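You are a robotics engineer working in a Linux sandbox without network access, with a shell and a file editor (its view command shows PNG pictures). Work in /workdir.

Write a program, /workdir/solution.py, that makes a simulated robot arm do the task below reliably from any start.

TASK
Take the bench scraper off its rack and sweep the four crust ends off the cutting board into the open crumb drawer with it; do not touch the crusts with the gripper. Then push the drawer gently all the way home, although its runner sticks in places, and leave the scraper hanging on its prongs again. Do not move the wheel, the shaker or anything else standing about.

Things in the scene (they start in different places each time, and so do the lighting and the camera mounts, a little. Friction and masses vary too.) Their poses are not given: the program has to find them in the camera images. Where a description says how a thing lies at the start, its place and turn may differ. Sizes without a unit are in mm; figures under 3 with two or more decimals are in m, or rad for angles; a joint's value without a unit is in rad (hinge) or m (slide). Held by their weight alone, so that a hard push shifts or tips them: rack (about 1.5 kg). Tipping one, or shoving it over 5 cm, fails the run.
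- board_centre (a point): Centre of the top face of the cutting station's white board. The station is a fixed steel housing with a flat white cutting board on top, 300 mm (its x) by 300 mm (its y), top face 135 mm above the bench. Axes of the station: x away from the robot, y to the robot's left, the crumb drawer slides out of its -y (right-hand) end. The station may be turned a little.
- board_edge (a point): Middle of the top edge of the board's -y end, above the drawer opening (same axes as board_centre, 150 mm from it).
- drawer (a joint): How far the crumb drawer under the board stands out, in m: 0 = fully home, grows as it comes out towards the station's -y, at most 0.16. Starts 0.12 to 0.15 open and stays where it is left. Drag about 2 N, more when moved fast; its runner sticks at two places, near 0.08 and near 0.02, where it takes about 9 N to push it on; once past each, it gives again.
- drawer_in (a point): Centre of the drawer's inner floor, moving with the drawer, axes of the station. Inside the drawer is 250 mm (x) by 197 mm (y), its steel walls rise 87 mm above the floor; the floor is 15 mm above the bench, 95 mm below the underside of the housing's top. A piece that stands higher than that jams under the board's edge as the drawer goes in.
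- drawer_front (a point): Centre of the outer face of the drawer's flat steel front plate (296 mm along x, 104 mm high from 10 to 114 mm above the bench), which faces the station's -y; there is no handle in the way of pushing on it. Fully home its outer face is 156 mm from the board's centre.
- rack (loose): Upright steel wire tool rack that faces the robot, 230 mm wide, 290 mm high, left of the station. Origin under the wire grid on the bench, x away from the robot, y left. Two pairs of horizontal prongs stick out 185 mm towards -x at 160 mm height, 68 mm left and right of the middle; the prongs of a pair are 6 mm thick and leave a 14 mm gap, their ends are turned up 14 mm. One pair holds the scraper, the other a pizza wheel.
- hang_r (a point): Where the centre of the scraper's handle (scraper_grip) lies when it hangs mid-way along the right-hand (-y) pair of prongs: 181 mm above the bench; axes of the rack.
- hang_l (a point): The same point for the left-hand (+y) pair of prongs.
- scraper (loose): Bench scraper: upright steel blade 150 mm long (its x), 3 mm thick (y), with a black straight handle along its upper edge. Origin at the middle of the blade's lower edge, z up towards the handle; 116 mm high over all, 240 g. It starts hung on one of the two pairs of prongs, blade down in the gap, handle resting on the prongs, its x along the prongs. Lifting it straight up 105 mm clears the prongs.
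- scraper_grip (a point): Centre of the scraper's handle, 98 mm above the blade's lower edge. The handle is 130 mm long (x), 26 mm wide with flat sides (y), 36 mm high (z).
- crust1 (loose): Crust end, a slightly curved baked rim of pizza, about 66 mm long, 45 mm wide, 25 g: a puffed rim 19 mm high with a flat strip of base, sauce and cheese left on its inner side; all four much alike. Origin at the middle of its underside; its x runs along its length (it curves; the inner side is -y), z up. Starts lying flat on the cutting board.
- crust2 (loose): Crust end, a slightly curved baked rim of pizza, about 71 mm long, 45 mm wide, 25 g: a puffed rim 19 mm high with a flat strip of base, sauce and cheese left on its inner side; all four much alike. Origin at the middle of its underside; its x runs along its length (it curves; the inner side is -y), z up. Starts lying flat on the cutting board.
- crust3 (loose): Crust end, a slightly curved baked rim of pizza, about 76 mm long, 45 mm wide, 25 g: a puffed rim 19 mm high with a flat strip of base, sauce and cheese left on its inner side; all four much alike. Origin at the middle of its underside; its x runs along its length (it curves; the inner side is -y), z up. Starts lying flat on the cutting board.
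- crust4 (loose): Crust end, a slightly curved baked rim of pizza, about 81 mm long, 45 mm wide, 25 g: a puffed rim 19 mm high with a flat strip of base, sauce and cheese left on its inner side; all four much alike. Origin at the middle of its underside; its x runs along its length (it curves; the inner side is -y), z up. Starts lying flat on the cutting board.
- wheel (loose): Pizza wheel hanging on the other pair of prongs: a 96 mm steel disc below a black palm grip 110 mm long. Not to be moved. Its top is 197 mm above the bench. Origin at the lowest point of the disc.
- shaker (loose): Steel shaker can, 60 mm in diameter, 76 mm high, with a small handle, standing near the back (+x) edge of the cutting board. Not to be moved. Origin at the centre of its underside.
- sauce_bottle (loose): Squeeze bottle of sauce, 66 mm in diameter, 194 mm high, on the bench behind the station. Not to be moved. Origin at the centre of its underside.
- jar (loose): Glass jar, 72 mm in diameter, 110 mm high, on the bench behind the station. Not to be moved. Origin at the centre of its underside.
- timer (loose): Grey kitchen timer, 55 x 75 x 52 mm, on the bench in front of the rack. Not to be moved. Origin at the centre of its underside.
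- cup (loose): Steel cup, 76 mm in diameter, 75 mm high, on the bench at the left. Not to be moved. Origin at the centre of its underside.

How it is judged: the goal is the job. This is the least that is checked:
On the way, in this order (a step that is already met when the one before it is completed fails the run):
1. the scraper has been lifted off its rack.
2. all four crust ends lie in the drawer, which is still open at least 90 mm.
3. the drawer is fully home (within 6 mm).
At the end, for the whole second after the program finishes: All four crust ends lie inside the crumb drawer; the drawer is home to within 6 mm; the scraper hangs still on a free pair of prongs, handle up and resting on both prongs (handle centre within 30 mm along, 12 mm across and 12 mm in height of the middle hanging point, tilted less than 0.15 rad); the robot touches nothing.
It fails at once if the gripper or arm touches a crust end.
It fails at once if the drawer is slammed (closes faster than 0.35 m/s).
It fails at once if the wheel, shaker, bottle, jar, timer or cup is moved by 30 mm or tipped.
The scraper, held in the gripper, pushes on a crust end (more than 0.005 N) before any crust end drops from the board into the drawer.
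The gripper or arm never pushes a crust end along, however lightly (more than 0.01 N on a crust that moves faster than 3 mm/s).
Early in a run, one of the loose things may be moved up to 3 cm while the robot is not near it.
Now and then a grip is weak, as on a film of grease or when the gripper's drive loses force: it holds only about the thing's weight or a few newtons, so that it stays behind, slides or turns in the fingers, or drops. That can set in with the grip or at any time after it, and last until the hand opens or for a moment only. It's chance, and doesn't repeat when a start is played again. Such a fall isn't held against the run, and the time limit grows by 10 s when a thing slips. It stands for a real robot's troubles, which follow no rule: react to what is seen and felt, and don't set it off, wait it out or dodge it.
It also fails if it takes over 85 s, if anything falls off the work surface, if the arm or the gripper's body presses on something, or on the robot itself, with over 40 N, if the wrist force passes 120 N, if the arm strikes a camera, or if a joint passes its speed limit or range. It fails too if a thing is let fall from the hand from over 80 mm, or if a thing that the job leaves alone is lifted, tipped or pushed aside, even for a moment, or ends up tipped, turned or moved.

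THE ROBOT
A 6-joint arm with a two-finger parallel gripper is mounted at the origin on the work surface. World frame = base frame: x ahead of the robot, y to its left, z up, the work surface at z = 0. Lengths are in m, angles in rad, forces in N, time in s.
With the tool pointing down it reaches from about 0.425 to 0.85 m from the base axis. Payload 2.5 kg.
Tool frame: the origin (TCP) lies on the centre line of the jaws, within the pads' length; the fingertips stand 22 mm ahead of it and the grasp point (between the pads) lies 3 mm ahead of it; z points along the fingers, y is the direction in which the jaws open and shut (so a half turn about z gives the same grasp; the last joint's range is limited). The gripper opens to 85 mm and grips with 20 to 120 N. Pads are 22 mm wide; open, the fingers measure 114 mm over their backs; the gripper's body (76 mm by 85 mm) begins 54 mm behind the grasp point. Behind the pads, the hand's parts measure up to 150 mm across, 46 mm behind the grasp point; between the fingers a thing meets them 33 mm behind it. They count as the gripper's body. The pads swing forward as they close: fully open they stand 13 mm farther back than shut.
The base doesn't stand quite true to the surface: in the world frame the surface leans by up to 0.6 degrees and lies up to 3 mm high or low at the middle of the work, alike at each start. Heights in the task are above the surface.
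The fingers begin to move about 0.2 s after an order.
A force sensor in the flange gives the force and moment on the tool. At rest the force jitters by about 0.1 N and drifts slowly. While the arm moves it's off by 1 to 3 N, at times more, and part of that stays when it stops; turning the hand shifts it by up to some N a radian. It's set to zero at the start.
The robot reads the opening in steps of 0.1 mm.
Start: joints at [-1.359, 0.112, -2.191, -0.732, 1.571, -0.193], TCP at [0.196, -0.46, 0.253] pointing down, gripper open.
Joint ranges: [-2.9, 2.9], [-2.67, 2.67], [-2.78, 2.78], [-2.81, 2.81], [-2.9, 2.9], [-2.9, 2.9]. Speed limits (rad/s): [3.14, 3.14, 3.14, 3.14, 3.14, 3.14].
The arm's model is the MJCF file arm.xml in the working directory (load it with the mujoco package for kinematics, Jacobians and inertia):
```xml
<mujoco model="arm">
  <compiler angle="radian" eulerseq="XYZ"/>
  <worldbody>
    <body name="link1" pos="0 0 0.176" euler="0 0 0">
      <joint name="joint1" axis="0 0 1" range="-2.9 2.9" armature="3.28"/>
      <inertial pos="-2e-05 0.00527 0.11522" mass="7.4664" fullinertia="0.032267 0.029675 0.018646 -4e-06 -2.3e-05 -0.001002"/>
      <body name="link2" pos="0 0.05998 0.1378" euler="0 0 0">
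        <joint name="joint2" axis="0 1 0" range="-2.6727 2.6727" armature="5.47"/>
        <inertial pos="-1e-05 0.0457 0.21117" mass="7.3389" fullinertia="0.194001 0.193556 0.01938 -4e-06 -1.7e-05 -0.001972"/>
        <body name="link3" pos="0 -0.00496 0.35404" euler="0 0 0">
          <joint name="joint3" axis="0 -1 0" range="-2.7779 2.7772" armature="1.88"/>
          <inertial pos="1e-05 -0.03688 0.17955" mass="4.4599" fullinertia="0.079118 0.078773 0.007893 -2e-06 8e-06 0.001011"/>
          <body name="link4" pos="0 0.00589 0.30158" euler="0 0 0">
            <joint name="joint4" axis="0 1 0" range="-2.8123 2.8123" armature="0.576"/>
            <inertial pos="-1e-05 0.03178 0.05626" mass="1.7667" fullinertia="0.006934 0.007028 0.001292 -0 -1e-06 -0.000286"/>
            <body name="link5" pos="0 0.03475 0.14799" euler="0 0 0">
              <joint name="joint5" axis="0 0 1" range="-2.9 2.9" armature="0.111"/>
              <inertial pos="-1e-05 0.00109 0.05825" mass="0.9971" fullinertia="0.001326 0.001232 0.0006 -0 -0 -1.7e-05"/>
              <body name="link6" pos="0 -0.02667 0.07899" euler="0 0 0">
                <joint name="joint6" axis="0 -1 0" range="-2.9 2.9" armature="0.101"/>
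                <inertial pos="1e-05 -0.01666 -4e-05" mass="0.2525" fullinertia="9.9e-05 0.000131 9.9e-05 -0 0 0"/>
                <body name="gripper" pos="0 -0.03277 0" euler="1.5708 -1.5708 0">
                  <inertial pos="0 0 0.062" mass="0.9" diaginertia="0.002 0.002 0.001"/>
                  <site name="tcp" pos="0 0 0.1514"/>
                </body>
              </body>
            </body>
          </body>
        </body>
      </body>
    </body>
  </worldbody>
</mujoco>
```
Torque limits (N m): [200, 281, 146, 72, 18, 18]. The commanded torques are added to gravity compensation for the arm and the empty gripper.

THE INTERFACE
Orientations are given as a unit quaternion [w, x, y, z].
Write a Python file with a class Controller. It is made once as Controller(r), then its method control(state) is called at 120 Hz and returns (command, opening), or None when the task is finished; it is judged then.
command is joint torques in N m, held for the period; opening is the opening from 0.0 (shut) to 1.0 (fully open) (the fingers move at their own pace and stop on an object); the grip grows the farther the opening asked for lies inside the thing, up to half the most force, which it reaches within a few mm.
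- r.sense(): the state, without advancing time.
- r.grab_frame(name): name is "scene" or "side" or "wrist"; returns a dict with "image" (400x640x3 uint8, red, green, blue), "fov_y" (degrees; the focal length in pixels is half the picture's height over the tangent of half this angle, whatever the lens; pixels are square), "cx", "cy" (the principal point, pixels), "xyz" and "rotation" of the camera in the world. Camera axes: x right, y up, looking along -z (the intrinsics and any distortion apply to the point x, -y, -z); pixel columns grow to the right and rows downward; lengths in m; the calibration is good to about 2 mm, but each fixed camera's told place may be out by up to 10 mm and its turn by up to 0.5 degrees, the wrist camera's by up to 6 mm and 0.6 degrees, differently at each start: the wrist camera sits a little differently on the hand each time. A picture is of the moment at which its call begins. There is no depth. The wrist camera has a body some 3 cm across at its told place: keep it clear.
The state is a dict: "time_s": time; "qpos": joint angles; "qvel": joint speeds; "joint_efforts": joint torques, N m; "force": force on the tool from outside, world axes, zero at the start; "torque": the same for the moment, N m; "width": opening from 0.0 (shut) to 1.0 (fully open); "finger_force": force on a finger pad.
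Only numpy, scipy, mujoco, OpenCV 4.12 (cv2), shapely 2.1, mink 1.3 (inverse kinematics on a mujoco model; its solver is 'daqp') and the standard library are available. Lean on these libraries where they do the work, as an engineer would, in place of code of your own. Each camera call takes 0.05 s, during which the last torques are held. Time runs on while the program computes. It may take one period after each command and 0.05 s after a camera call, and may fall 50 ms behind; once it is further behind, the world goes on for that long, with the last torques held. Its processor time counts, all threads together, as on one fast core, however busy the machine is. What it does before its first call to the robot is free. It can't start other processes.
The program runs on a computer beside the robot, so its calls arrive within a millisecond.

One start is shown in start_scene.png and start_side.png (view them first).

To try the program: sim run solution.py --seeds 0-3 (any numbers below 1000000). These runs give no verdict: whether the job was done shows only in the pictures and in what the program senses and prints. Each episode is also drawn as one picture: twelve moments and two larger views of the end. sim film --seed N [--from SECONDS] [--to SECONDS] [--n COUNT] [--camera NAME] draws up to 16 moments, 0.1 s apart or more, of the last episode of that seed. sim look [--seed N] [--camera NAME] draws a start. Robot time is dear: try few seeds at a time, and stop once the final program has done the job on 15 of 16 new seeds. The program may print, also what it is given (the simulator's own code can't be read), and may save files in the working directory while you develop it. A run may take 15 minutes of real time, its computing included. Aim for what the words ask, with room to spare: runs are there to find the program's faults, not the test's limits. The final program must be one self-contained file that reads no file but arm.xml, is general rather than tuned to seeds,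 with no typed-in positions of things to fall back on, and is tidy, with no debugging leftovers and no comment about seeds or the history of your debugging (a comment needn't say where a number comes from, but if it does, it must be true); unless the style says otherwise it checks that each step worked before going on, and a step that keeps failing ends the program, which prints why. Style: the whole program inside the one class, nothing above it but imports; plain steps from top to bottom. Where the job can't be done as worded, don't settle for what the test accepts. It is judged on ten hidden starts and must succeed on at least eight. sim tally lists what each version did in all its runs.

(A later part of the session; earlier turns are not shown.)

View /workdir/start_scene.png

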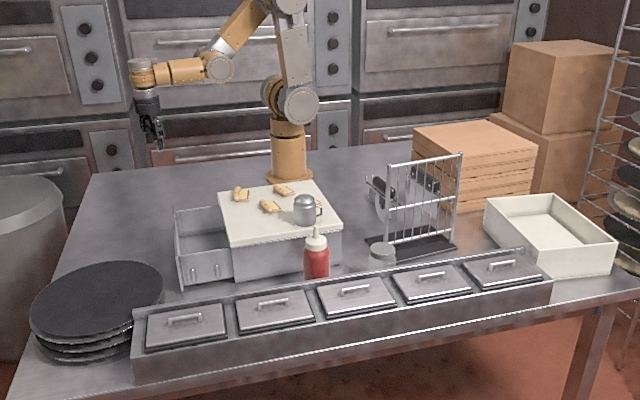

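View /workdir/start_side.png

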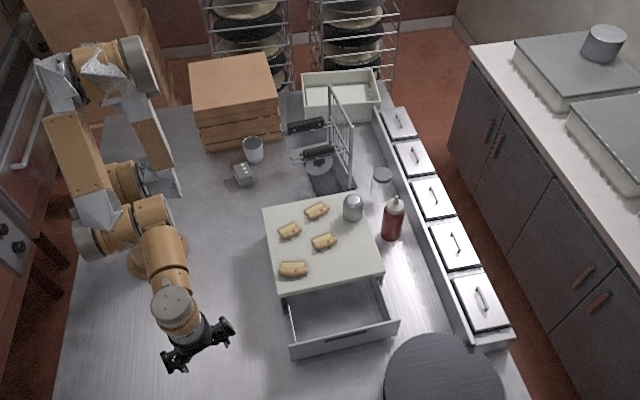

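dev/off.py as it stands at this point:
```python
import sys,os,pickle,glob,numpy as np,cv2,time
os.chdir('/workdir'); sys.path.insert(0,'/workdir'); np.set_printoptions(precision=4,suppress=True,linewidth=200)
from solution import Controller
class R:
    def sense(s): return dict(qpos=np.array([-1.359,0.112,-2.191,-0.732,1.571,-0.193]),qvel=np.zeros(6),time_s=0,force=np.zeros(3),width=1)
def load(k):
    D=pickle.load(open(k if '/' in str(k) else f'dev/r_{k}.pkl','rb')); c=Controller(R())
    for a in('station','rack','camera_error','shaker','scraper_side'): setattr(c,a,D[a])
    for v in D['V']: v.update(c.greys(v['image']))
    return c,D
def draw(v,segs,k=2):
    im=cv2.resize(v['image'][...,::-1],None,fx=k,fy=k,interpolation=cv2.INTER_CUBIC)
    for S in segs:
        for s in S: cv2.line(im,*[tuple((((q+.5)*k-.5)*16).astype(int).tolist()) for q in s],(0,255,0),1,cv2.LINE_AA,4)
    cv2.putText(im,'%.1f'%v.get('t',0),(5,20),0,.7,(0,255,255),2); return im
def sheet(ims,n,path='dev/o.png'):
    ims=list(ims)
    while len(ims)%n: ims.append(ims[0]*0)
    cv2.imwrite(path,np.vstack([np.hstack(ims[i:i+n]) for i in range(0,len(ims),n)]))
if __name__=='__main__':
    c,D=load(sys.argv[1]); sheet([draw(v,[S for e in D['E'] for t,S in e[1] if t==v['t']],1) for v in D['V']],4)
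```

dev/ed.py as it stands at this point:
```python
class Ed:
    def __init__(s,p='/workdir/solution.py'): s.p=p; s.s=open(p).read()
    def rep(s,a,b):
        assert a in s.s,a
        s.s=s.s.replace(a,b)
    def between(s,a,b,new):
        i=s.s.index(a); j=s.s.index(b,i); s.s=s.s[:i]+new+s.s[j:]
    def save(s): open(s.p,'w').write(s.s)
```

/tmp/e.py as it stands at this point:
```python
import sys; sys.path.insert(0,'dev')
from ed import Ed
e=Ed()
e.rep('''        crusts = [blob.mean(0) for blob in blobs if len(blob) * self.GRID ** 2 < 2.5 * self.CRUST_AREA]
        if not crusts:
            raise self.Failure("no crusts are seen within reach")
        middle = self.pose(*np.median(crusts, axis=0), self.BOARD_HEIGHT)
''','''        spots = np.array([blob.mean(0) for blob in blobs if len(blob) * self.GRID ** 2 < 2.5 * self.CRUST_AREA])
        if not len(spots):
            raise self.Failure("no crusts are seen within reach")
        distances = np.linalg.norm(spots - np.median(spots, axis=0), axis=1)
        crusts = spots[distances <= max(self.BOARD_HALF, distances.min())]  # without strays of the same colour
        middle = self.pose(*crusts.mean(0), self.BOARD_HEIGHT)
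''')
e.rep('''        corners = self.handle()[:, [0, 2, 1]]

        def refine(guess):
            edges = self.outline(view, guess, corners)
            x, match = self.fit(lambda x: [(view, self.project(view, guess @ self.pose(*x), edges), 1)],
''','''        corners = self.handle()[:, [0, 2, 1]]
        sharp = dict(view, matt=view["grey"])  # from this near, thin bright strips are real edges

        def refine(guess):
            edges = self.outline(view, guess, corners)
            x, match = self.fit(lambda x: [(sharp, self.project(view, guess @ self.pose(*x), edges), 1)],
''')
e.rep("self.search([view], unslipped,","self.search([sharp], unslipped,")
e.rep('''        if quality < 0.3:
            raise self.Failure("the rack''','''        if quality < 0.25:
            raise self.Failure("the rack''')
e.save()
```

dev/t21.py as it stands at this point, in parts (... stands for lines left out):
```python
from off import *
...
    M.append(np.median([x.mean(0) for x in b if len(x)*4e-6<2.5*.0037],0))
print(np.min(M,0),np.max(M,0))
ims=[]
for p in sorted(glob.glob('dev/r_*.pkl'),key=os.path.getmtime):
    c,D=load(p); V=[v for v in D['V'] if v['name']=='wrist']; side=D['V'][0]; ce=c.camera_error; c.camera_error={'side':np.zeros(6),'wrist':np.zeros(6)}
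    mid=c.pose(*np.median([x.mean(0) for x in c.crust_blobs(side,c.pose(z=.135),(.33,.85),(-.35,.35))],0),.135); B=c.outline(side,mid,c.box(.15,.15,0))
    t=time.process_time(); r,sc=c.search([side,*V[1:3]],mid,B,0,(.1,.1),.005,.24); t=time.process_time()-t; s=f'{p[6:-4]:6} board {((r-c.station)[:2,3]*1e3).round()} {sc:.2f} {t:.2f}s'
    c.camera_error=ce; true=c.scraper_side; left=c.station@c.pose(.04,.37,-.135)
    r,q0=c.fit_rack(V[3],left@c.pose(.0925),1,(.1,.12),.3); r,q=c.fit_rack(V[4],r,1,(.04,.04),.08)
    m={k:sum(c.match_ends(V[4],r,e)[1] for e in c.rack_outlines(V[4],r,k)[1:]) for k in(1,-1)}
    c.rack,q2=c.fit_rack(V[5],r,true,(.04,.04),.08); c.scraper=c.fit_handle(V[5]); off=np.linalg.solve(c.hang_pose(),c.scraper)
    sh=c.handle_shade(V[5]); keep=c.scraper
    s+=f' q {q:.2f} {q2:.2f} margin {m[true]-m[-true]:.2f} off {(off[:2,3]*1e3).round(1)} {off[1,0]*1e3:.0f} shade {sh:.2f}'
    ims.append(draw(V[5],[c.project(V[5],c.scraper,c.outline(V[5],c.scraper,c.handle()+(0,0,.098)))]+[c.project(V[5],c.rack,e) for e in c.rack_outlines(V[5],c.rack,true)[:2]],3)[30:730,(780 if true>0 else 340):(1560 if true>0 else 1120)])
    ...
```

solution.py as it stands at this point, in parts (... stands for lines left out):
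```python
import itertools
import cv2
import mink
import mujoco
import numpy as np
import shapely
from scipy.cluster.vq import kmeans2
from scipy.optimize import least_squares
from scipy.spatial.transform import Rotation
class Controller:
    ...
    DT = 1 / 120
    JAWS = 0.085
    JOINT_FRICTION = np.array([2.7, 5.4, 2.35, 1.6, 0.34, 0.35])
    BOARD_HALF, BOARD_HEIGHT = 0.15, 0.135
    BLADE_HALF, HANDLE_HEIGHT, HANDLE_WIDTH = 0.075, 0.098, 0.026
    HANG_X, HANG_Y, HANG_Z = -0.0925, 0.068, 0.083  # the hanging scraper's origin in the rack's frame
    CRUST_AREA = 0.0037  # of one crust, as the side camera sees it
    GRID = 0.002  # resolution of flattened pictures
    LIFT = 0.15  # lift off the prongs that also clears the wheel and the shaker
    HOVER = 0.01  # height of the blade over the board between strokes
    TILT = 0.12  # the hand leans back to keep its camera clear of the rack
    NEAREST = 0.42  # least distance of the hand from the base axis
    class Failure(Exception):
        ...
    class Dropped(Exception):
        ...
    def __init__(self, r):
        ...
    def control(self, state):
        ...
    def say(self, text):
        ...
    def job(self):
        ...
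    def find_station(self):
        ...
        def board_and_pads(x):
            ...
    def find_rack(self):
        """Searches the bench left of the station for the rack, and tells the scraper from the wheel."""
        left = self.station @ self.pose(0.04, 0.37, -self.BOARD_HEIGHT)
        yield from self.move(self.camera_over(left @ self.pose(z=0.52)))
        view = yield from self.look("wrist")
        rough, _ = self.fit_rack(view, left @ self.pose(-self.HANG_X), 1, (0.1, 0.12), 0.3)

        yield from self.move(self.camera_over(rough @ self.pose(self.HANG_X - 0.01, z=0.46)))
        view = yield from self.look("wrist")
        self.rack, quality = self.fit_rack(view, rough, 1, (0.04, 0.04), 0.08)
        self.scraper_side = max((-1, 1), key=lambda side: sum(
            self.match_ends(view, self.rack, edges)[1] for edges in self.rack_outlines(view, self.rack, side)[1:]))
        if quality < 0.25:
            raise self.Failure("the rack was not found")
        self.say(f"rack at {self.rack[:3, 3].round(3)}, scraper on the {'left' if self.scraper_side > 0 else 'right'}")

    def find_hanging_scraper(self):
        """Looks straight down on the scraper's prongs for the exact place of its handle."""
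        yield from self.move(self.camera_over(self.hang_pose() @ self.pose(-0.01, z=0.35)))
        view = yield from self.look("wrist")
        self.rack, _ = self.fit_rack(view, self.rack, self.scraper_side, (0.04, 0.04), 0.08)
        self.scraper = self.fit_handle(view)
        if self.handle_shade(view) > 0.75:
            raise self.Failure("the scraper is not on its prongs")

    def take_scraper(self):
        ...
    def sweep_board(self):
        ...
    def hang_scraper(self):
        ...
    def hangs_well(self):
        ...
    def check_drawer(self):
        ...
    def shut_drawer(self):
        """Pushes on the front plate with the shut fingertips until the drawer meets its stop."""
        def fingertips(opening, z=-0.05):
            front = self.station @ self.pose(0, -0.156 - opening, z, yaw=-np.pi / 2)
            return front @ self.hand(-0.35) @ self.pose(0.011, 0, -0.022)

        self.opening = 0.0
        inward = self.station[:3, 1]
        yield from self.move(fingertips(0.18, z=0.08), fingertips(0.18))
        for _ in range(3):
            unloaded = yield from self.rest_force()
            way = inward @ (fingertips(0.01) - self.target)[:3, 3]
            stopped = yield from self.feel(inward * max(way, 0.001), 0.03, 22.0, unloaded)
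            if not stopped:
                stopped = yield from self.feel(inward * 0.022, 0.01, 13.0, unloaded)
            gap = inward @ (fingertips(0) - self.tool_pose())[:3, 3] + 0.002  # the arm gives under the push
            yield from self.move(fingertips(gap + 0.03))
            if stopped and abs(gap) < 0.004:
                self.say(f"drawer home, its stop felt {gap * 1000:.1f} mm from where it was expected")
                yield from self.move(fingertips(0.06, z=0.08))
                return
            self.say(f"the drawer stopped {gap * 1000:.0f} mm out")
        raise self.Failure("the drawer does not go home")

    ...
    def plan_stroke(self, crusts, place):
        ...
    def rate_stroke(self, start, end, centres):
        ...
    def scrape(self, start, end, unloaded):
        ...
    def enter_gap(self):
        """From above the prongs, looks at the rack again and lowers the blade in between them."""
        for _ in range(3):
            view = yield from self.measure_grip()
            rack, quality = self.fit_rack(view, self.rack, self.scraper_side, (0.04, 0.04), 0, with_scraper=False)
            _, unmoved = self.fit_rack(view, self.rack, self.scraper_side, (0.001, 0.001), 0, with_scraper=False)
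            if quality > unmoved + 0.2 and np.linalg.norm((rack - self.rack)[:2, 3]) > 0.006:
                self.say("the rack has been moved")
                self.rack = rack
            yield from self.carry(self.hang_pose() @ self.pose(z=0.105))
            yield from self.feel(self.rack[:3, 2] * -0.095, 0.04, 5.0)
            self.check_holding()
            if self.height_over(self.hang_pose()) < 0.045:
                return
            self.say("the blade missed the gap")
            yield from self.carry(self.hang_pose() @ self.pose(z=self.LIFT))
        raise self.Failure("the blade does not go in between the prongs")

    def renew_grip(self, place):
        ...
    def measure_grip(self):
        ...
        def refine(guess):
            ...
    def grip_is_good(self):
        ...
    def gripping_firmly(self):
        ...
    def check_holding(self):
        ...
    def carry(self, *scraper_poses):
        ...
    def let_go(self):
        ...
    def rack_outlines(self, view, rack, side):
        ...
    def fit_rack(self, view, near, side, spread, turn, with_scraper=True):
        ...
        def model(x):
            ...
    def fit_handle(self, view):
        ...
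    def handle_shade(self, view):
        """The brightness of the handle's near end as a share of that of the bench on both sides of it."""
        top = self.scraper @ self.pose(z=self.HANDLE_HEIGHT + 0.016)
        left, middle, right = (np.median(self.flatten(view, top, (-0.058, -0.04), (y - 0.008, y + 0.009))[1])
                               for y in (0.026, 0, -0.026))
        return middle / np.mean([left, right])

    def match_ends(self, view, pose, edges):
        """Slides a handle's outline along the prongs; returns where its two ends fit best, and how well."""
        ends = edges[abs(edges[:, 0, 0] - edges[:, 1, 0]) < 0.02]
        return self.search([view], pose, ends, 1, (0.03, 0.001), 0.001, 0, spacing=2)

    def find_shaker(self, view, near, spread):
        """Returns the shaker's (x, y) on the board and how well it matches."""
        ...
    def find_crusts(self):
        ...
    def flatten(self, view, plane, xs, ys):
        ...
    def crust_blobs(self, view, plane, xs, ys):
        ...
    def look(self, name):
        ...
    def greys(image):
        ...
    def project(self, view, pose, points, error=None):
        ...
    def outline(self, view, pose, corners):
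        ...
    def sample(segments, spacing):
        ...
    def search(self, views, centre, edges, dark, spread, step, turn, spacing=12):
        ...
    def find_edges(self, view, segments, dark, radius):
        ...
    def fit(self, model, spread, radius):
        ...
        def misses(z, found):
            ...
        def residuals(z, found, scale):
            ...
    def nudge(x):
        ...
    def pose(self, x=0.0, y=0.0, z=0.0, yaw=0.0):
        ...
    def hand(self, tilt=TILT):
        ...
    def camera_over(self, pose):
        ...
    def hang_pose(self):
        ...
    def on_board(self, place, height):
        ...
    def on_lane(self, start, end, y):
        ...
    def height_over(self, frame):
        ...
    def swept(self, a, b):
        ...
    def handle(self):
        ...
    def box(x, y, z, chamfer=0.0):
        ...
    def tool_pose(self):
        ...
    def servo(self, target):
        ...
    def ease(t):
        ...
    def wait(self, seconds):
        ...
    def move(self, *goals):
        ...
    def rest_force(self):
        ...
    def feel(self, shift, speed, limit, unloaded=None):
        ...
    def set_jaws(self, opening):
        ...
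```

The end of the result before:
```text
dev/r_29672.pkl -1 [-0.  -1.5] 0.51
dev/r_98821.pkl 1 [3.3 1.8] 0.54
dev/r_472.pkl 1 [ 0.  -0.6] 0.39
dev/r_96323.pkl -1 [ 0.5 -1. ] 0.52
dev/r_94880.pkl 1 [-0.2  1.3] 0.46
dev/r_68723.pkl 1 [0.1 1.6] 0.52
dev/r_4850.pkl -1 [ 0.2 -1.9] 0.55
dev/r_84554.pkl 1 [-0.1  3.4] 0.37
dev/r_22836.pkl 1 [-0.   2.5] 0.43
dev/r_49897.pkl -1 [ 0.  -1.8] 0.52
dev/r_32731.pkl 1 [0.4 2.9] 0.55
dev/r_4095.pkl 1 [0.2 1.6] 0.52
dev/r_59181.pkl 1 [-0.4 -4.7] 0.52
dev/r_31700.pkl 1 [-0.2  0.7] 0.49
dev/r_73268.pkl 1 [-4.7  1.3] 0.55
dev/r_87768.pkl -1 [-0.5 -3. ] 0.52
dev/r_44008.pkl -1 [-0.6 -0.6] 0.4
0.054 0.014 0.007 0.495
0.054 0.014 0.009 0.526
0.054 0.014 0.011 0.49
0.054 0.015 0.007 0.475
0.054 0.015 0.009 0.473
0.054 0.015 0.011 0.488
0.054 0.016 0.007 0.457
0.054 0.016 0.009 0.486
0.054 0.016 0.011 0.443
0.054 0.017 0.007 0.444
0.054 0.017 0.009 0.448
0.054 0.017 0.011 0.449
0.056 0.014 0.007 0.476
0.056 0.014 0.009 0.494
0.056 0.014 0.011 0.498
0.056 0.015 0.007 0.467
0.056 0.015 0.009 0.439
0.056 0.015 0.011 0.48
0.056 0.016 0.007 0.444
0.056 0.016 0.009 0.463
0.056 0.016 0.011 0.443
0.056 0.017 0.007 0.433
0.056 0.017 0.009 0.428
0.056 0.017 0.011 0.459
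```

```bash
cd /workdir; cat > dev/t25.py <<'E'
from off import *
class C2(Controller):
    def fit_rack(self, view, near, side, spread, turn, with_scraper=True):
        count = 3 if with_scraper else 2
        edges = np.concatenate(self.rack_outlines(view, near, side)[:count])
        rough, _ = self.search([view], near, edges, 1, spread, 0.004, turn)
        if MODE>=1:
            E=edges if MODE==1 else self.rack_outlines(view, rough, side)[0]
            ends=E[abs(E[:,0,0]-E[:,1,0])<.02]
            rough,_=self.search([view],rough,ends,1,(0.04,0.001),0.002,0,spacing=4)
        parts = self.rack_outlines(view, rough, side)[:count]
        def model(x):
            rack = rough @ self.pose(*x[:2], yaw=x[2])
            return [(view, self.project(view, rack @ self.pose(slid), part), 1) for part, slid in zip(parts, (0, *x[3:]))]
        x, quality = self.fit(model, [0.01, 0.01, 0.05, 0.005, 0.005], 7)
        return rough @ self.pose(*x[:2], yaw=x[2]), quality
for p in sorted(glob.glob('dev/r_*.pkl'),key=os.path.getmtime):
    c,D=load(p); c.__class__=C2; V=[v for v in D['V'] if v['name']=='wrist']
    if '44008' in p: c.scraper_side=-1
    true=c.scraper_side; s=f'{p[6:-4]:6}{true:3}'
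    for MODE in (0,1,2):
        left=c.station@c.pose(.04,.37,-.135)
        r0,q0=c.fit_rack(V[3],left@c.pose(.0925),1,(.1,.12),.3); out={}
        for k in(true,-true):
            r,q=c.fit_rack(V[4],r0,k,(.04,.04),.08)
            out[k]=(np.linalg.solve(c.rack,r)[0,3]*1e3,q,sum(c.match_ends(V[4],r,e)[1] for e in c.rack_outlines(V[4],r,k)[1:]),sum(c.match_ends(V[3],r,e)[1] for e in c.rack_outlines(V[3],r,k)[1:]))
        a,b=out[true],out[-true]
        s+=' | x0 %3.0f x %3.0f %3.0f q %.2f dq %5.2f de %5.2f %5.2f'%(np.linalg.solve(c.rack,r0)[0,3]*1e3,a[0],b[0],a[1],a[1]-b[1],a[2]-b[2],a[3]-b[3])
    print(s)
E
python dev/t25.py
```

```text
29672  -1 | x0  -0 x  -0  -0 q 0.51 dq  0.02 de  0.58  0.55 | x0  -1 x  -0  -0 q 0.52 dq  0.03 de  0.58  0.55 | x0  -1 x  -0  -0 q 0.51 dq  0.03 de  0.58  0.55
98821   1 | x0   2 x   3   3 q 0.35 dq -0.01 de  0.56  0.30 | x0   2 x   3   3 q 0.35 dq  0.00 de  0.55  0.30 | x0   2 x   3   3 q 0.35 dq -0.00 de  0.55  0.30
472     1 | x0  -0 x  -0  -0 q 0.40 dq  0.01 de  0.62  0.18 | x0  -0 x  -0  -0 q 0.39 dq  0.02 de  0.62  0.18 | x0  -0 x  -0  -0 q 0.39 dq  0.02 de  0.62  0.18
96323  -1 | x0   0 x   0 -13 q 0.54 dq  0.10 de  0.51  0.23 | x0   0 x   0   0 q 0.54 dq  0.06 de  0.51  0.24 | x0   0 x   0   1 q 0.54 dq  0.08 de  0.51  0.24
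94880   1 | x0  -0 x  -0  -0 q 0.42 dq  0.02 de  0.41  0.13 | x0  -0 x  -0  -0 q 0.42 dq  0.01 de  0.41  0.13 | x0  -0 x  -0  -0 q 0.42 dq  0.02 de  0.42  0.12
68723   1 | x0  -0 x   0   0 q 0.52 dq  0.06 de  0.45 -0.25 | x0  -0 x   0   0 q 0.53 dq  0.07 de  0.45 -0.25 | x0  -0 x   0   0 q 0.52 dq  0.05 de  0.45 -0.25
4850   -1 | x0  -1 x   0   0 q 0.56 dq  0.08 de  0.43  0.19 | x0  -1 x   0   0 q 0.55 dq  0.07 de  0.43  0.19 | x0  -1 x   0   0 q 0.55 dq  0.07 de  0.43  0.19
84554   1 | x0   0 x  -0  -0 q 0.37 dq  0.05 de  0.46  0.42 | x0   0 x  -0  -0 q 0.38 dq  0.06 de  0.46  0.43 | x0   0 x  -0  -0 q 0.34 dq  0.02 de  0.46  0.42
22836   1 | x0  -0 x  -0   0 q 0.44 dq  0.03 de  0.50  0.21 | x0  -0 x  -0   0 q 0.43 dq  0.02 de  0.50  0.21 | x0  -0 x  -0   0 q 0.44 dq  0.02 de  0.50  0.21
49897  -1 | x0  -0 x   0  -0 q 0.52 dq  0.06 de  0.48  0.29 | x0  -0 x   0   0 q 0.52 dq  0.09 de  0.48  0.29 | x0  -0 x   0   0 q 0.52 dq  0.08 de  0.48  0.29
32731   1 | x0   1 x   0   0 q 0.54 dq  0.09 de  0.52  0.53 | x0   1 x   0   0 q 0.54 dq  0.07 de  0.52  0.53 | x0   1 x   0   0 q 0.55 dq  0.10 de  0.52  0.53
4095    1 | x0  -0 x   0   0 q 0.52 dq  0.09 de  0.57  0.39 | x0  -0 x   0   0 q 0.52 dq  0.08 de  0.57  0.39 | x0  -0 x   0   0 q 0.51 dq  0.08 de  0.57  0.39
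59181   1 | x0  -1 x  -0  -0 q 0.52 dq  0.06 de  0.55  0.59 | x0  -1 x  -0  -0 q 0.53 dq  0.07 de  0.55  0.59 | x0  -1 x  -0  -0 q 0.53 dq  0.07 de  0.55  0.59
31700   1 | x0   0 x  -0  -0 q 0.49 dq  0.04 de  0.63  0.65 | x0   0 x  -0  -0 q 0.50 dq  0.06 de  0.63  0.65 | x0  -0 x  -0  -0 q 0.50 dq  0.07 de  0.63  0.65
73268   1 | x0  -1 x  -5  -5 q 0.55 dq  0.03 de  0.56  0.40 | x0  -1 x  -5  -5 q 0.55 dq  0.03 de  0.56  0.40 | x0  -1 x  -5  -5 q 0.55 dq  0.03 de  0.56  0.40
87768  -1 | x0  -1 x  -0  -0 q 0.52 dq  0.06 de  0.39  0.41 | x0  -1 x  -0  -0 q 0.52 dq  0.08 de  0.39  0.42 | x0  -1 x  -0  -0 q 0.52 dq  0.06 de  0.39  0.42
44008  -1 | x0  -1 x  -1 -37 q 0.40 dq  0.14 de  0.55  0.53 | x0  -1 x  -1  -1 q 0.40 dq  0.00 de  0.34  0.33 | x0  -1 x  -1  -1 q 0.40 dq -0.00 de  0.34  0.33
```

```bash
cd /workdir; cat > /tmp/e.py <<'E'
import sys; sys.path.insert(0,'dev')
from ed import Ed
e=Ed()
e.between('''        self.rack, quality = self.fit_rack(view, rough, 1, (0.04, 0.04), 0.08)''','''        if quality < 0.25:''','''        fits = {side: self.fit_rack(view, rough, side, (0.04, 0.04), 0.08) for side in (-1, 1)}

        def lengths_match(side):
            rack = fits[side][0]
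            return sum(self.match_ends(view, rack, edges)[1] for edges in self.rack_outlines(view, rack, side)[1:])

        self.scraper_side = max(fits, key=lengths_match)
        self.rack, quality = fits[self.scraper_side]
''')
e.rep('''        rough, _ = self.search([view], near, edges, 1, spread, 0.004, turn)
''','''        rough, _ = self.search([view], near, edges, 1, spread, 0.004, turn)
        rough, _ = self.match_ends(view, rough, edges, 0.044)
''')
e.rep('''    def match_ends(self, view, pose, edges):
        """Slides a handle's outline along the prongs; returns where its two ends fit best, and how well."""''','''    def match_ends(self, view, pose, edges, reach=0.03):
        """Slides an outline along the prongs; returns where its edges across them fit best, and how well."""''')
e.rep("ends, 1, (0.03, 0.001), 0.001, 0, spacing=2)","ends, 1, (reach, 0.001), 0.001, 0, spacing=2)")
e.save()
E
python /tmp/e.py; sed -i "s/c.camera_error=ce; true=c.scraper_side;/c.camera_error=ce; c.scraper_side=-1 if '44008' in p else c.scraper_side; true=c.scraper_side;/" dev/t21.py; python dev/t21.py | grep board
```

```text
29672  board [-4. -1.] 0.52 0.21s q 0.48 0.37 margin 0.54 off [ 0.5 -0.6] -3 shade 0.47
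98821  board [ 1. -1.] 0.59 0.21s q 0.36 0.40 margin 0.54 off [8.1 0. ] -1 shade 0.51
472    board [-2.  3.] 0.49 0.21s q 0.40 0.36 margin 0.62 off [1. 0.] -1 shade 0.50 moved -0.00/-2 0.04/-2 0.09/-2 0.04/-2 -0.00/-2
96323  board [0. 8.] 0.45 0.22s q 0.49 0.52 margin 0.48 off [ 0.1 -0.2] 0 shade 0.53
94880  board [3. 0.] 0.58 0.21s q 0.41 0.43 margin 0.46 off [-1.1  0. ] -1 shade 0.55 moved -0.00/-2 -0.01/-2 0.10/-2 0.02/-2 0.03/-2
68723  board [-7.  5.] 0.45 0.23s q 0.52 0.46 margin 0.46 off [4.8 0.2] -1 shade 0.47 moved 0.00/0 0.21/0 0.29/0 0.25/0 0.00/0
4850   board [-4.  4.] 0.59 0.24s q 0.48 0.44 margin 0.41 off [ 2.  -0.5] -3 shade 0.47 moved -0.00/0 0.23/0 0.13/0 0.20/0 0.00/0
84554  board [1. 1.] 0.53 0.24s q 0.38 0.37 margin 0.49 off [-2.5  0. ] 2 shade 0.45 moved -0.01/-4 0.05/-4 0.18/-4 0.06/-4 0.10/-4
22836  board [1. 1.] 0.52 0.24s q 0.43 0.40 margin 0.52 off [-5.4  0.2] -2 shade 0.56 moved 0.00/0 0.12/0 0.18/0 0.21/0 -0.00/0
49897  board [-3. -1.] 0.46 0.23s q 0.44 0.43 margin 0.46 off [ 1.6 -0.5] 2 shade 0.47 moved 0.00/-2 0.18/-2 0.07/-2 0.13/-2 0.13/-2
32731  board [-2.  4.] 0.44 0.23s q 0.54 0.57 margin 0.56 off [-3.5 -0. ] -2 shade 0.40 moved 0.00/1 0.27/1 0.30/1 0.29/1 0.00/1
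4095   board [2. 1.] 0.52 0.23s q 0.52 0.41 margin 0.59 off [-0.6  0.7] 4 shade 0.49 moved 0.00/-0 0.09/-0 0.06/-0 0.09/-0 -0.00/-0
59181  board [-1. -1.] 0.45 0.22s q 0.53 0.42 margin 0.58 off [0.  0.1] -0 shade 0.42 moved 0.00/1 -0.05/1 0.08/1 -0.09/1 -0.07/2
31700  board [7. 1.] 0.53 0.24s q 0.50 0.49 margin 0.68 off [0.6 0.1] -1 shade 0.60 moved -0.01/-0 0.13/-0 0.15/-0 0.15/-0 0.01/-0
73268  board [-1.  0.] 0.46 0.24s q 0.55 0.50 margin 0.62 off [-0.3  0.4] -0 shade 0.47 moved 0.00/0 0.30/0 0.35/0 0.28/0 0.03/0
87768  board [ 4. -2.] 0.51 0.21s q 0.45 0.43 margin 0.38 off [-2.8 -0.1] 2 shade 0.53 moved -0.09/-10 0.10/-10 -0.05/-10 -0.02/-10 -0.04/-10
44008  board [-1.  3.] 0.59 0.21s q 0.40 0.42 margin 0.32 off [-0.7 -0.2] -1 shade 0.65
```

```bash
cd /workdir; cat > /tmp/e.py <<'E'
import sys; sys.path.insert(0,'dev')
from ed import Ed
e=Ed()
e.rep("self.match_ends(view, rough, edges, 0.044)","self.match_ends(view, rough, edges, min(spread[0], 0.04))")
e.rep("self.handle_shade(view) > 0.75","self.handle_shade(view) > 0.8")
e.rep('''        for _ in range(3):
            view = yield from self.measure_grip()
            rack, quality''','''        for doubt in (0.2, 0.0, 0.0):  # after a miss, a new place for the rack is believed more readily
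            view = yield from self.measure_grip()
            rack, quality''')
e.rep("quality > unmoved + 0.2 and","quality > unmoved + doubt and")
e.save()
E
python /tmp/e.py
cat > dev/survey.sh <<'E'
cd /workdir; (cat solution.py dev/wrap.py; cat <<'F'
    def job(s):
        yield from s.find_station(); yield from s.find_rack(); yield from s.find_hanging_scraper(); s.hangs_well()
        print('      q',[round(e[3],2) for e in s.E],'shade %.2f'%s.handle_shade(dict(s.V[-1])))
VERB=0
F
) > dev/run.py; sim run dev/run.py --seeds $1
E
bash dev/survey.sh 3000-3005 | grep -v "drawn\|peaks\|printed\|lean\|done"
cat > dev/last.py <<'E'
from off import *
ims=[]
for p in sorted(glob.glob('dev/r_*.pkl'),key=os.path.getmtime)[-int(sys.argv[1]):]:
    c,D=load(p); V=[v for v in D['V'] if v['name']=='wrist']
    row=[]
    for v in (V[2],V[4],V[5]):
        segs=[c.project(v,c.station,c.outline(v,c.station,c.box(.15,.15,0)))]
        if v is V[5]: segs=[S for e in D['E'][-1:] for t,S in e[1]]
        if v is V[4]: segs=[c.project(v,c.rack,e) for e in c.rack_outlines(v,c.rack,c.scraper_side)]
        im=draw(v,segs,1)[:270]; row.append(im if v is V[2] else im[:,170:470])
    im=np.hstack(row).copy(); cv2.putText(im,p[6:-4],(60,20),0,.7,(0,0,255),2); ims.append(im)
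sheet(ims,2)
E
python dev/last.py 6
```

View /workdir/dev/o.png

```text
seed 3000: ran (9.77 s, 0.53 s of it while the program computed)
          blobs [(3.7, [436, -133]), (4.6, [523, -103]), (4.4, [433, -17]), (4.1, [524, 20]), (4.2, [397, 327])]
      3.9 s  station at [ 0.515 -0.084  0.129], shaker on it at [0.115 0.028]
      7.2 s  rack at [ 0.643  0.28  -0.005], scraper on the right
      8.4 s  the scraper hangs [ 0.3 -0.1] mm from the middle of its prongs
          q [np.float32(0.88), np.float32(0.92), np.float32(0.4), np.float32(0.48), np.float32(0.4), np.float32(0.43), np.float32(0.56)] shade 0.53
    saved 69219
seed 3001: ran (9.65 s, 0.49 s of it while the program computed)
          blobs [(3.3, [438, -201]), (3.9, [529, -137]), (3.8, [443, -88]), (3.3, [533, -24]), (8.7, [391, 316])]
      3.8 s  station at [ 0.51  -0.114  0.129], shaker on it at [ 0.111 -0.006]
      7.1 s  rack at [ 0.619  0.24  -0.008], scraper on the right
      8.3 s  the scraper hangs [25.4  0.1] mm from the middle of its prongs
          q [np.float32(0.89), np.float32(0.89), np.float32(0.35), np.float32(0.38), np.float32(0.36), np.float32(0.45), np.float32(0.32)] shade 0.59
    saved 37111
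seed 3002: ran (9.66 s, 0.47 s of it while the program computed)
          blobs [(3.5, [427, -138]), (4.4, [511, -85]), (3.9, [425, -2]), (4.2, [531, 37]), (3.2, [431, 311]), (1.9, [340, 311])]
      3.9 s  station at [ 0.514 -0.064  0.13 ], shaker on it at [0.111 0.048]
      7.1 s  rack at [ 0.65   0.327 -0.004], scraper on the left
      8.3 s  the scraper hangs [2.2 0.5] mm from the middle of its prongs
          q [np.float32(0.87), np.float32(0.89), np.float32(0.47), np.float32(0.44), np.float32(0.47), np.float32(0.39), np.float32(0.4)] shade 0.59
    saved 42953
seed 3003: ran (9.68 s, 0.48 s of it while the program computed)
          blobs [(3.9, [436, -152]), (3.5, [526, -99]), (3.2, [426, -30]), (2.5, [520, 20]), (7.9, [388, 316])]
      3.9 s  station at [ 0.51  -0.071  0.129], shaker on it at [0.111 0.1  ]
      7.2 s  rack at [ 0.647  0.279 -0.007], scraper on the left
      8.3 s  the scraper hangs [5.1 0.1] mm from the middle of its prongs
          q [np.float32(0.93), np.float32(0.8), np.float32(0.44), np.float32(0.42), np.float32(0.47), np.float32(0.46), np.float32(0.58)] shade 0.51
    saved 35877
seed 3004: ran (9.76 s, 0.5 s of it while the program computed)
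          blobs [(4.5, [421, -152]), (4.3, [513, -97]), (3.7, [421, -16]), (4.1, [524, 41]), (6.7, [387, 320])]
      3.9 s  station at [ 0.51  -0.073  0.13 ], shaker on it at [0.115 0.086]
      7.2 s  rack at [ 0.626  0.239 -0.004], scraper on the left
      8.4 s  the scraper hangs [1.4 0.2] mm from the middle of its prongs
          q [np.float32(0.87), np.float32(0.8), np.float32(0.61), np.float32(0.46), np.float32(0.51), np.float32(0.41), np.float32(0.58)] shade 0.45
    saved 46702
seed 3005: ran (9.59 s, 0.42 s of it while the program computed)
          blobs [(4.3, [485, -188]), (3.7, [564, -126]), (3.4, [462, -57]), (4.1, [555, -2]), (1.8, [367, 225]), (5.4, [377, 323])]
      3.9 s  station at [ 0.557 -0.106  0.129], shaker on it at [0.115 0.056]
      7.1 s  rack at [ 0.706  0.248 -0.004], scraper on the left
      8.2 s  the scraper hangs [7.1 0.3] mm from the middle of its prongs
          q [np.float32(0.9), np.float32(0.91), np.float32(0.51), np.float32(0.48), np.float32(0.51), np.float32(0.33), np.float32(0.61)] shade 0.43
    saved 3497
6 run
```

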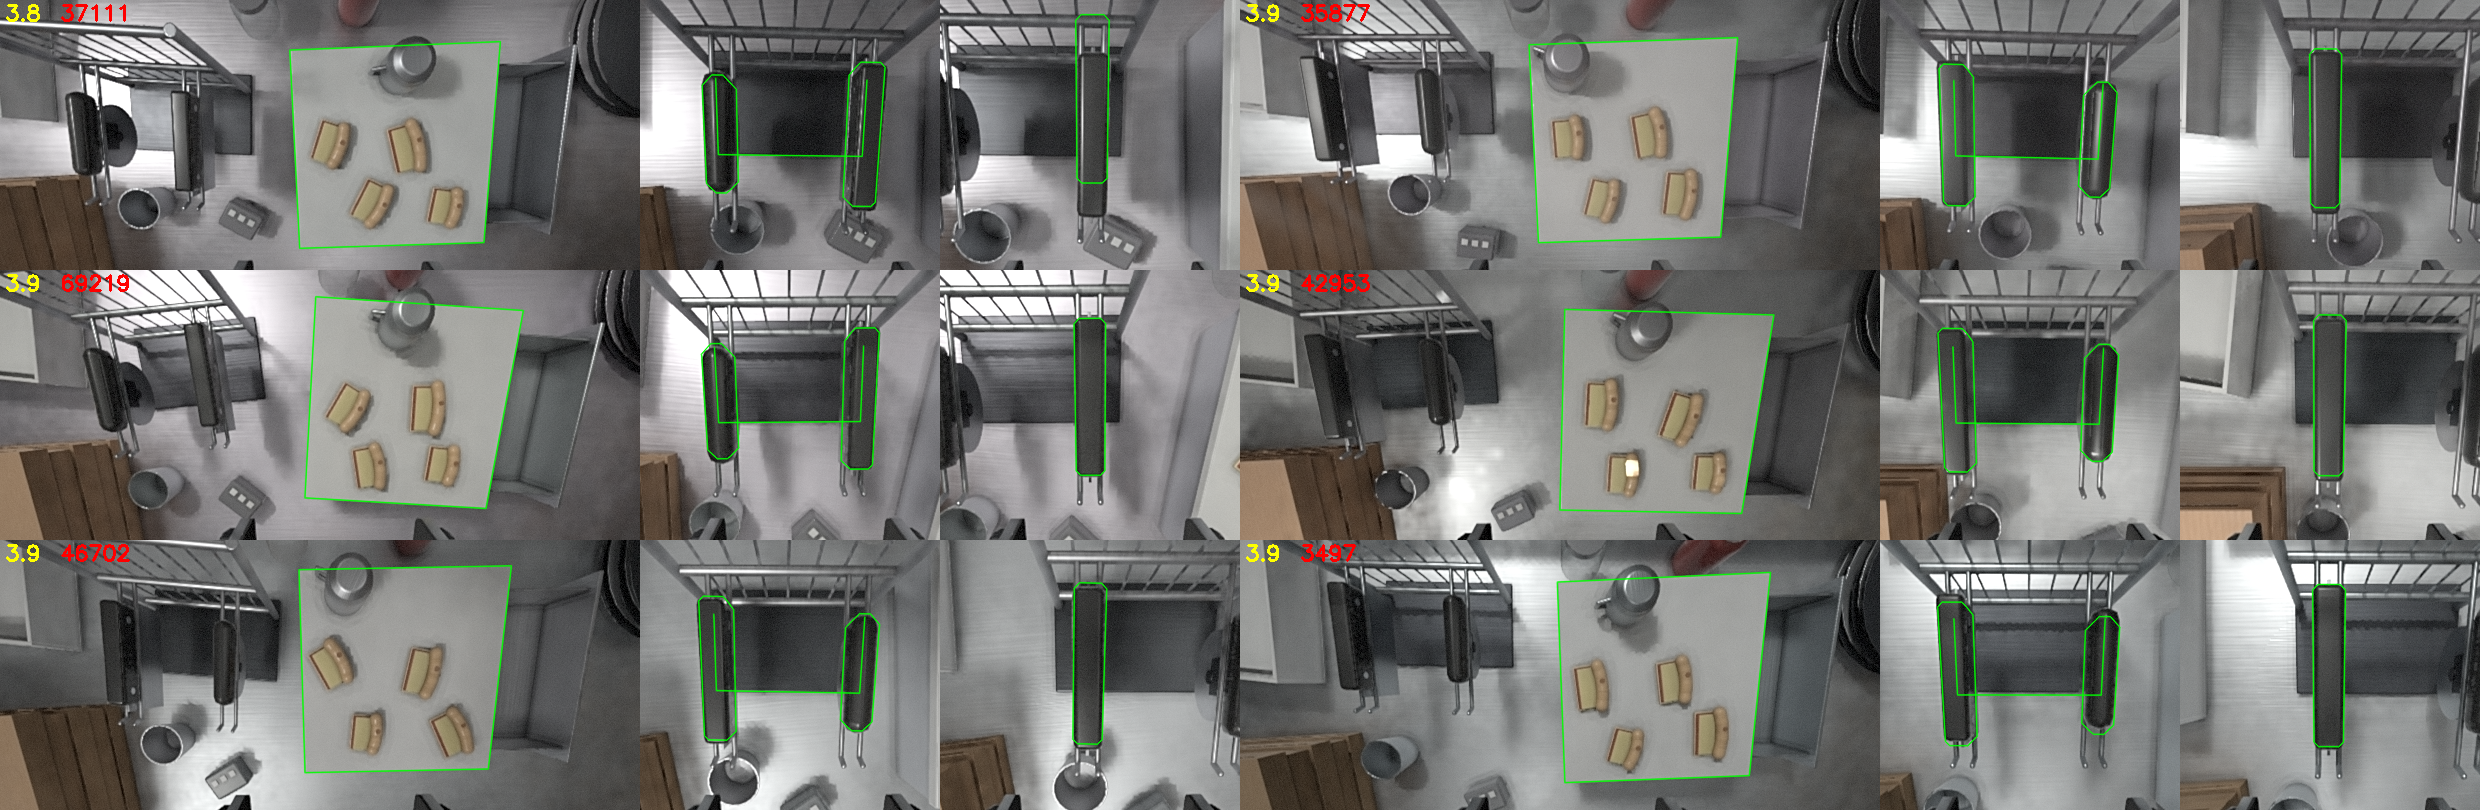

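```bash
cd /workdir; cat > dev/t26.py <<'E'
from off import *
ims=[]
for p in sorted(glob.glob('dev/r_*.pkl'),key=os.path.getmtime):
    c,D=load(p); V=[v for v in D['V'] if v['name']=='wrist']
    if '44008' in p: continue
    for v in [V[5]]+[v for v in V[6:] if abs(v['tool'][:3,3]-V[5]['tool'][:3,3]).max()<.01][:1]:
        c.rack,_=c.fit_rack(v,c.rack,c.scraper_side,(.04,.04),.08); s=c.fit_handle(v); o=np.linalg.solve(c.hang_pose(),s)[0,3]
        c.GRID=.0005; top=s@c.pose(-o,0,.112)
        im=np.clip((c.flatten(v,top,(-.11,.11),(-.025,.025))[1]-20)*1.4,0,255).astype(np.uint8)[...,::-1].copy(); c.GRID=.002
        for k in(-1,1): x=int((o+k*.0642+.11)/.0005); cv2.line(im,(x,0),(x,18),(0,255,0),1)
        cv2.putText(im,p[6:-4]+' %.1f'%(o*1e3),(150,15),0,.5,(0,255,255),1); ims.append(im)
sheet(ims,4)
E
python dev/t26.py
```

View /workdir/dev/o.png

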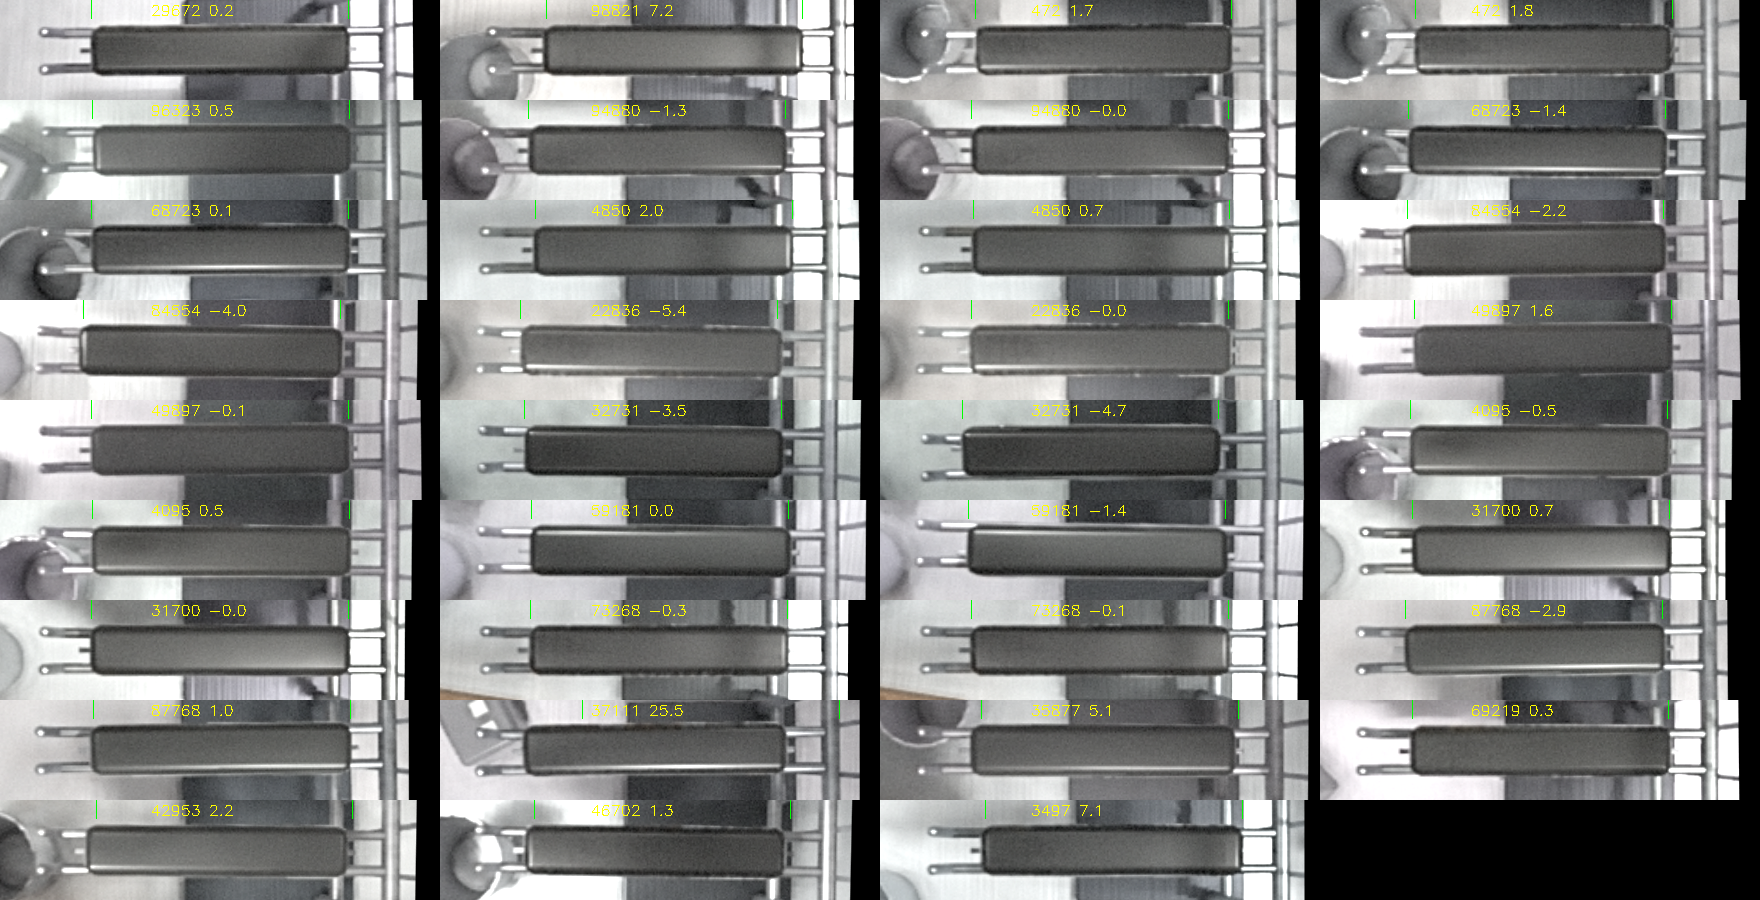

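```bash
cd /workdir; cat > dev/t27.py <<'E'
from off import *
def band(c,v,pose,L=.122):
    top=pose@c.pose(z=.114)
    grid,col=c.flatten(v,top,(-.1,.1),(-.008,.009))
    st=abs(np.diff(np.log(col.sum(2)),axis=1)).mean(0)
    n=round(L/c.GRID); W=np.lib.stride_tricks.sliding_window_view(st,n); i=(W**2).sum(1).argmin()
    return grid[0,i,0]+L/2, W[i].max(), np.sqrt((W[i]**2).sum())
for p in sorted(glob.glob('dev/r_*.pkl'),key=os.path.getmtime):
    c,D=load(p); V=[v for v in D['V'] if v['name']=='wrist']
    for v in [V[5]]+[v for v in V[6:] if abs(v['tool'][:3,3]-V[5]['tool'][:3,3]).max()<.01][:1]:
        c.rack,_=c.fit_rack(v,c.rack,c.scraper_side,(.04,.04),.08); s=c.fit_handle(v); o=np.linalg.solve(c.hang_pose(),s)[0,3]
        h=c.hang_pose(); f=lambda a:'%5.1f %.2f %.2f'%(a[0]*1e3,a[1],a[2])
        print(f'{p[6:-4]:6} old {o*1e3:5.1f} new',f(band(c,v,h)),' L118',f(band(c,v,h,.118)),' y+3',f(band(c,v,h@c.pose(0,.003))),' empty',f(band(c,v,h@c.pose(0,-.05*c.scraper_side))),' V4 scr',f(band(c,V[4],h)),' wheel',f(band(c,V[4],h@c.pose(0,-.136*c.scraper_side))))
E
python dev/t27.py
```

```text
29672  old   0.2 new   1.0 0.20 0.32  L118   1.0 0.05 0.25  y+3   1.0 0.19 0.40  empty -37.0 0.57 0.72  V4 scr   1.0 0.27 0.41  wheel -27.0 0.47 0.71
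98821  old   7.2 new   7.0 0.28 0.36  L118   7.0 0.06 0.21  y+3   7.0 0.30 0.41  empty -31.0 0.48 0.76  V4 scr   7.0 0.18 0.28  wheel -21.0 0.33 0.53
472    old   1.7 new   1.0 0.19 0.31  L118   1.0 0.05 0.23  y+3   1.0 0.25 0.38  empty -39.0 0.54 0.64  V4 scr   3.0 0.19 0.30  wheel  17.0 0.46 0.88
472    old   1.8 new   1.0 0.11 0.28  L118   1.0 0.06 0.24  y+3  -1.0 0.18 0.38  empty -39.0 0.40 0.60  V4 scr   3.0 0.28 0.36  wheel -39.0 0.44 0.88
96323  old   0.5 new   3.0 0.07 0.25  L118   1.0 0.05 0.24  y+3   3.0 0.08 0.28  empty -39.0 0.13 0.40  V4 scr   1.0 0.06 0.23  wheel -15.0 0.22 0.45
94880  old  -1.3 new  -1.0 0.12 0.27  L118  -1.0 0.05 0.23  y+3  -1.0 0.10 0.27  empty -33.0 0.50 0.57  V4 scr  -1.0 0.13 0.25  wheel -19.0 0.44 0.62
94880  old  -0.0 new   1.0 0.15 0.26  L118   1.0 0.05 0.21  y+3   1.0 0.20 0.32  empty -39.0 0.44 0.56  V4 scr  -1.0 0.10 0.24  wheel -19.0 0.41 0.61
68723  old  -1.4 new  -1.0 0.14 0.28  L118  -1.0 0.05 0.24  y+3  -1.0 0.16 0.31  empty -39.0 0.39 0.61  V4 scr  -1.0 0.17 0.33  wheel -23.0 0.44 0.64
68723  old   0.1 new   1.0 0.20 0.31  L118   1.0 0.05 0.24  y+3  -1.0 0.22 0.35  empty -39.0 0.44 0.63  V4 scr  -1.0 0.20 0.34  wheel -21.0 0.44 0.63
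4850   old   2.0 new   3.0 0.12 0.27  L118   1.0 0.05 0.24  y+3   3.0 0.14 0.31  empty -39.0 0.32 0.50  V4 scr   3.0 0.08 0.27  wheel -19.0 0.63 0.81
4850   old   0.7 new  -1.0 0.42 0.49  L118  -1.0 0.06 0.24  y+3  -1.0 0.38 0.47  empty -39.0 0.36 0.54  V4 scr   3.0 0.11 0.28  wheel -21.0 0.62 0.81
84554  old  -2.2 new  -3.0 0.05 0.23  L118  -5.0 0.05 0.23  y+3  -3.0 0.08 0.29  empty -39.0 0.37 0.49  V4 scr  -3.0 0.05 0.24  wheel -21.0 0.50 0.72
84554  old  -4.0 new  -5.0 0.07 0.25  L118  -5.0 0.05 0.24  y+3  -5.0 0.08 0.29  empty -39.0 0.33 0.49  V4 scr  -3.0 0.07 0.27  wheel -19.0 0.55 0.74
22836  old  -5.4 new  -5.0 0.05 0.20  L118  -3.0 0.04 0.19  y+3  -5.0 0.06 0.23  empty -39.0 0.52 0.56  V4 scr  -5.0 0.12 0.23  wheel -21.0 0.42 0.59
22836  old  -0.0 new   1.0 0.05 0.20  L118  -1.0 0.04 0.20  y+3   1.0 0.08 0.23  empty -39.0 0.43 0.48  V4 scr  -3.0 0.12 0.23  wheel -23.0 0.39 0.58
49897  old   1.6 new   1.0 0.08 0.29  L118   1.0 0.06 0.28  y+3   1.0 0.12 0.32  empty -39.0 0.25 0.46  V4 scr   3.0 0.13 0.29  wheel -39.0 0.29 0.55
49897  old  -0.1 new  -1.0 0.06 0.26  L118   1.0 0.06 0.26  y+3  -1.0 0.11 0.31  empty -39.0 0.34 0.48  V4 scr   1.0 0.10 0.28  wheel -39.0 0.29 0.54
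32731  old  -3.5 new  -3.0 0.14 0.37  L118  -3.0 0.07 0.34  y+3  -3.0 0.13 0.41  empty -39.0 0.60 0.68  V4 scr  -3.0 0.09 0.32  wheel -19.0 0.37 0.65
32731  old  -4.7 new  -5.0 0.15 0.42  L118  -5.0 0.07 0.38  y+3  -5.0 0.13 0.45  empty -39.0 0.41 0.61  V4 scr  -1.0 0.14 0.39  wheel -21.0 0.44 0.63
4095   old  -0.5 new  -1.0 0.06 0.22  L118  -1.0 0.05 0.21  y+3  -1.0 0.07 0.23  empty -39.0 0.73 0.78  V4 scr  -1.0 0.16 0.26  wheel -17.0 0.49 0.73
4095   old   0.5 new   1.0 0.06 0.22  L118   1.0 0.05 0.21  y+3   1.0 0.09 0.25  empty -39.0 0.78 0.83  V4 scr  -1.0 0.12 0.25  wheel -17.0 0.49 0.74
59181  old   0.0 new  -1.0 0.16 0.28  L118   1.0 0.04 0.23  y+3  -1.0 0.13 0.35  empty -13.0 0.71 0.75  V4 scr  -1.0 0.09 0.33  wheel   9.0 0.49 0.90
59181  old  -1.4 new  -1.0 0.16 0.28  L118  -1.0 0.06 0.22  y+3  -1.0 0.15 0.34  empty -15.0 1.01 1.04  V4 scr  -1.0 0.10 0.35  wheel -19.0 0.58 0.93
31700  old   0.7 new   1.0 0.13 0.23  L118   1.0 0.05 0.19  y+3   1.0 0.17 0.26  empty -39.0 0.35 0.44  V4 scr   1.0 0.18 0.28  wheel -21.0 0.38 0.55
31700  old  -0.0 new  -1.0 0.21 0.28  L118   1.0 0.05 0.18  y+3  -1.0 0.24 0.31  empty -39.0 0.38 0.44  V4 scr   1.0 0.23 0.31  wheel -19.0 0.35 0.52
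73268  old  -0.3 new  -1.0 0.14 0.28  L118  -1.0 0.05 0.24  y+3  -1.0 0.14 0.36  empty -35.0 0.39 0.52  V4 scr   1.0 0.13 0.29  wheel -37.0 0.43 0.62
73268  old  -0.1 new   1.0 0.11 0.26  L118  -1.0 0.05 0.23  y+3   1.0 0.10 0.30  empty -33.0 0.45 0.57  V4 scr  -1.0 0.14 0.30  wheel -39.0 0.42 0.62
87768  old  -2.9 new  -3.0 0.06 0.23  L118  -3.0 0.05 0.21  y+3  -3.0 0.10 0.24  empty -39.0 0.80 0.88  V4 scr  -3.0 0.10 0.30  wheel -17.0 0.59 0.77
87768  old   1.0 new  -1.0 0.13 0.24  L118   1.0 0.05 0.20  y+3   1.0 0.13 0.25  empty -39.0 0.82 0.90  V4 scr  -3.0 0.11 0.35  wheel -17.0 0.56 0.75
44008  old -12.5 new -19.0 0.37 0.46  L118 -17.0 0.37 0.46  y+3 -19.0 0.34 0.43  empty -39.0 0.58 0.63  V4 scr -15.0 0.28 0.43  wheel  -1.0 0.07 0.28
37111  old  25.5 new  -3.0 0.05 0.26  L118  -1.0 0.05 0.25  y+3  -3.0 0.05 0.26  empty -35.0 0.42 0.70  V4 scr  -3.0 0.10 0.42  wheel  17.0 0.56 1.00
35877  old   5.1 new   1.0 0.04 0.22  L118  -1.0 0.04 0.21  y+3   1.0 0.04 0.20  empty -37.0 0.38 0.61  V4 scr   1.0 0.05 0.19  wheel  11.0 0.35 0.64
69219  old   0.3 new   1.0 0.08 0.28  L118  -1.0 0.06 0.26  y+3   1.0 0.11 0.30  empty -39.0 0.47 0.60  V4 scr   1.0 0.06 0.27  wheel -21.0 0.50 0.82
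42953  old   2.2 new  -1.0 0.07 0.20  L118  -1.0 0.05 0.19  y+3  -3.0 0.05 0.21  empty -39.0 0.72 0.76  V4 scr  -1.0 0.09 0.27  wheel -17.0 0.33 0.69
46702  old   1.3 new  -1.0 0.19 0.36  L118  -3.0 0.08 0.30  y+3  -1.0 0.21 0.42  empty -37.0 0.50 0.55  V4 scr  -1.0 0.33 0.43  wheel  17.0 0.49 0.74
3497   old   7.1 new   5.0 0.13 0.31  L118   7.0 0.07 0.28  y+3   5.0 0.13 0.38  empty -39.0 0.38 0.58  V4 scr   7.0 0.08 0.31  wheel -39.0 0.53 0.75
```

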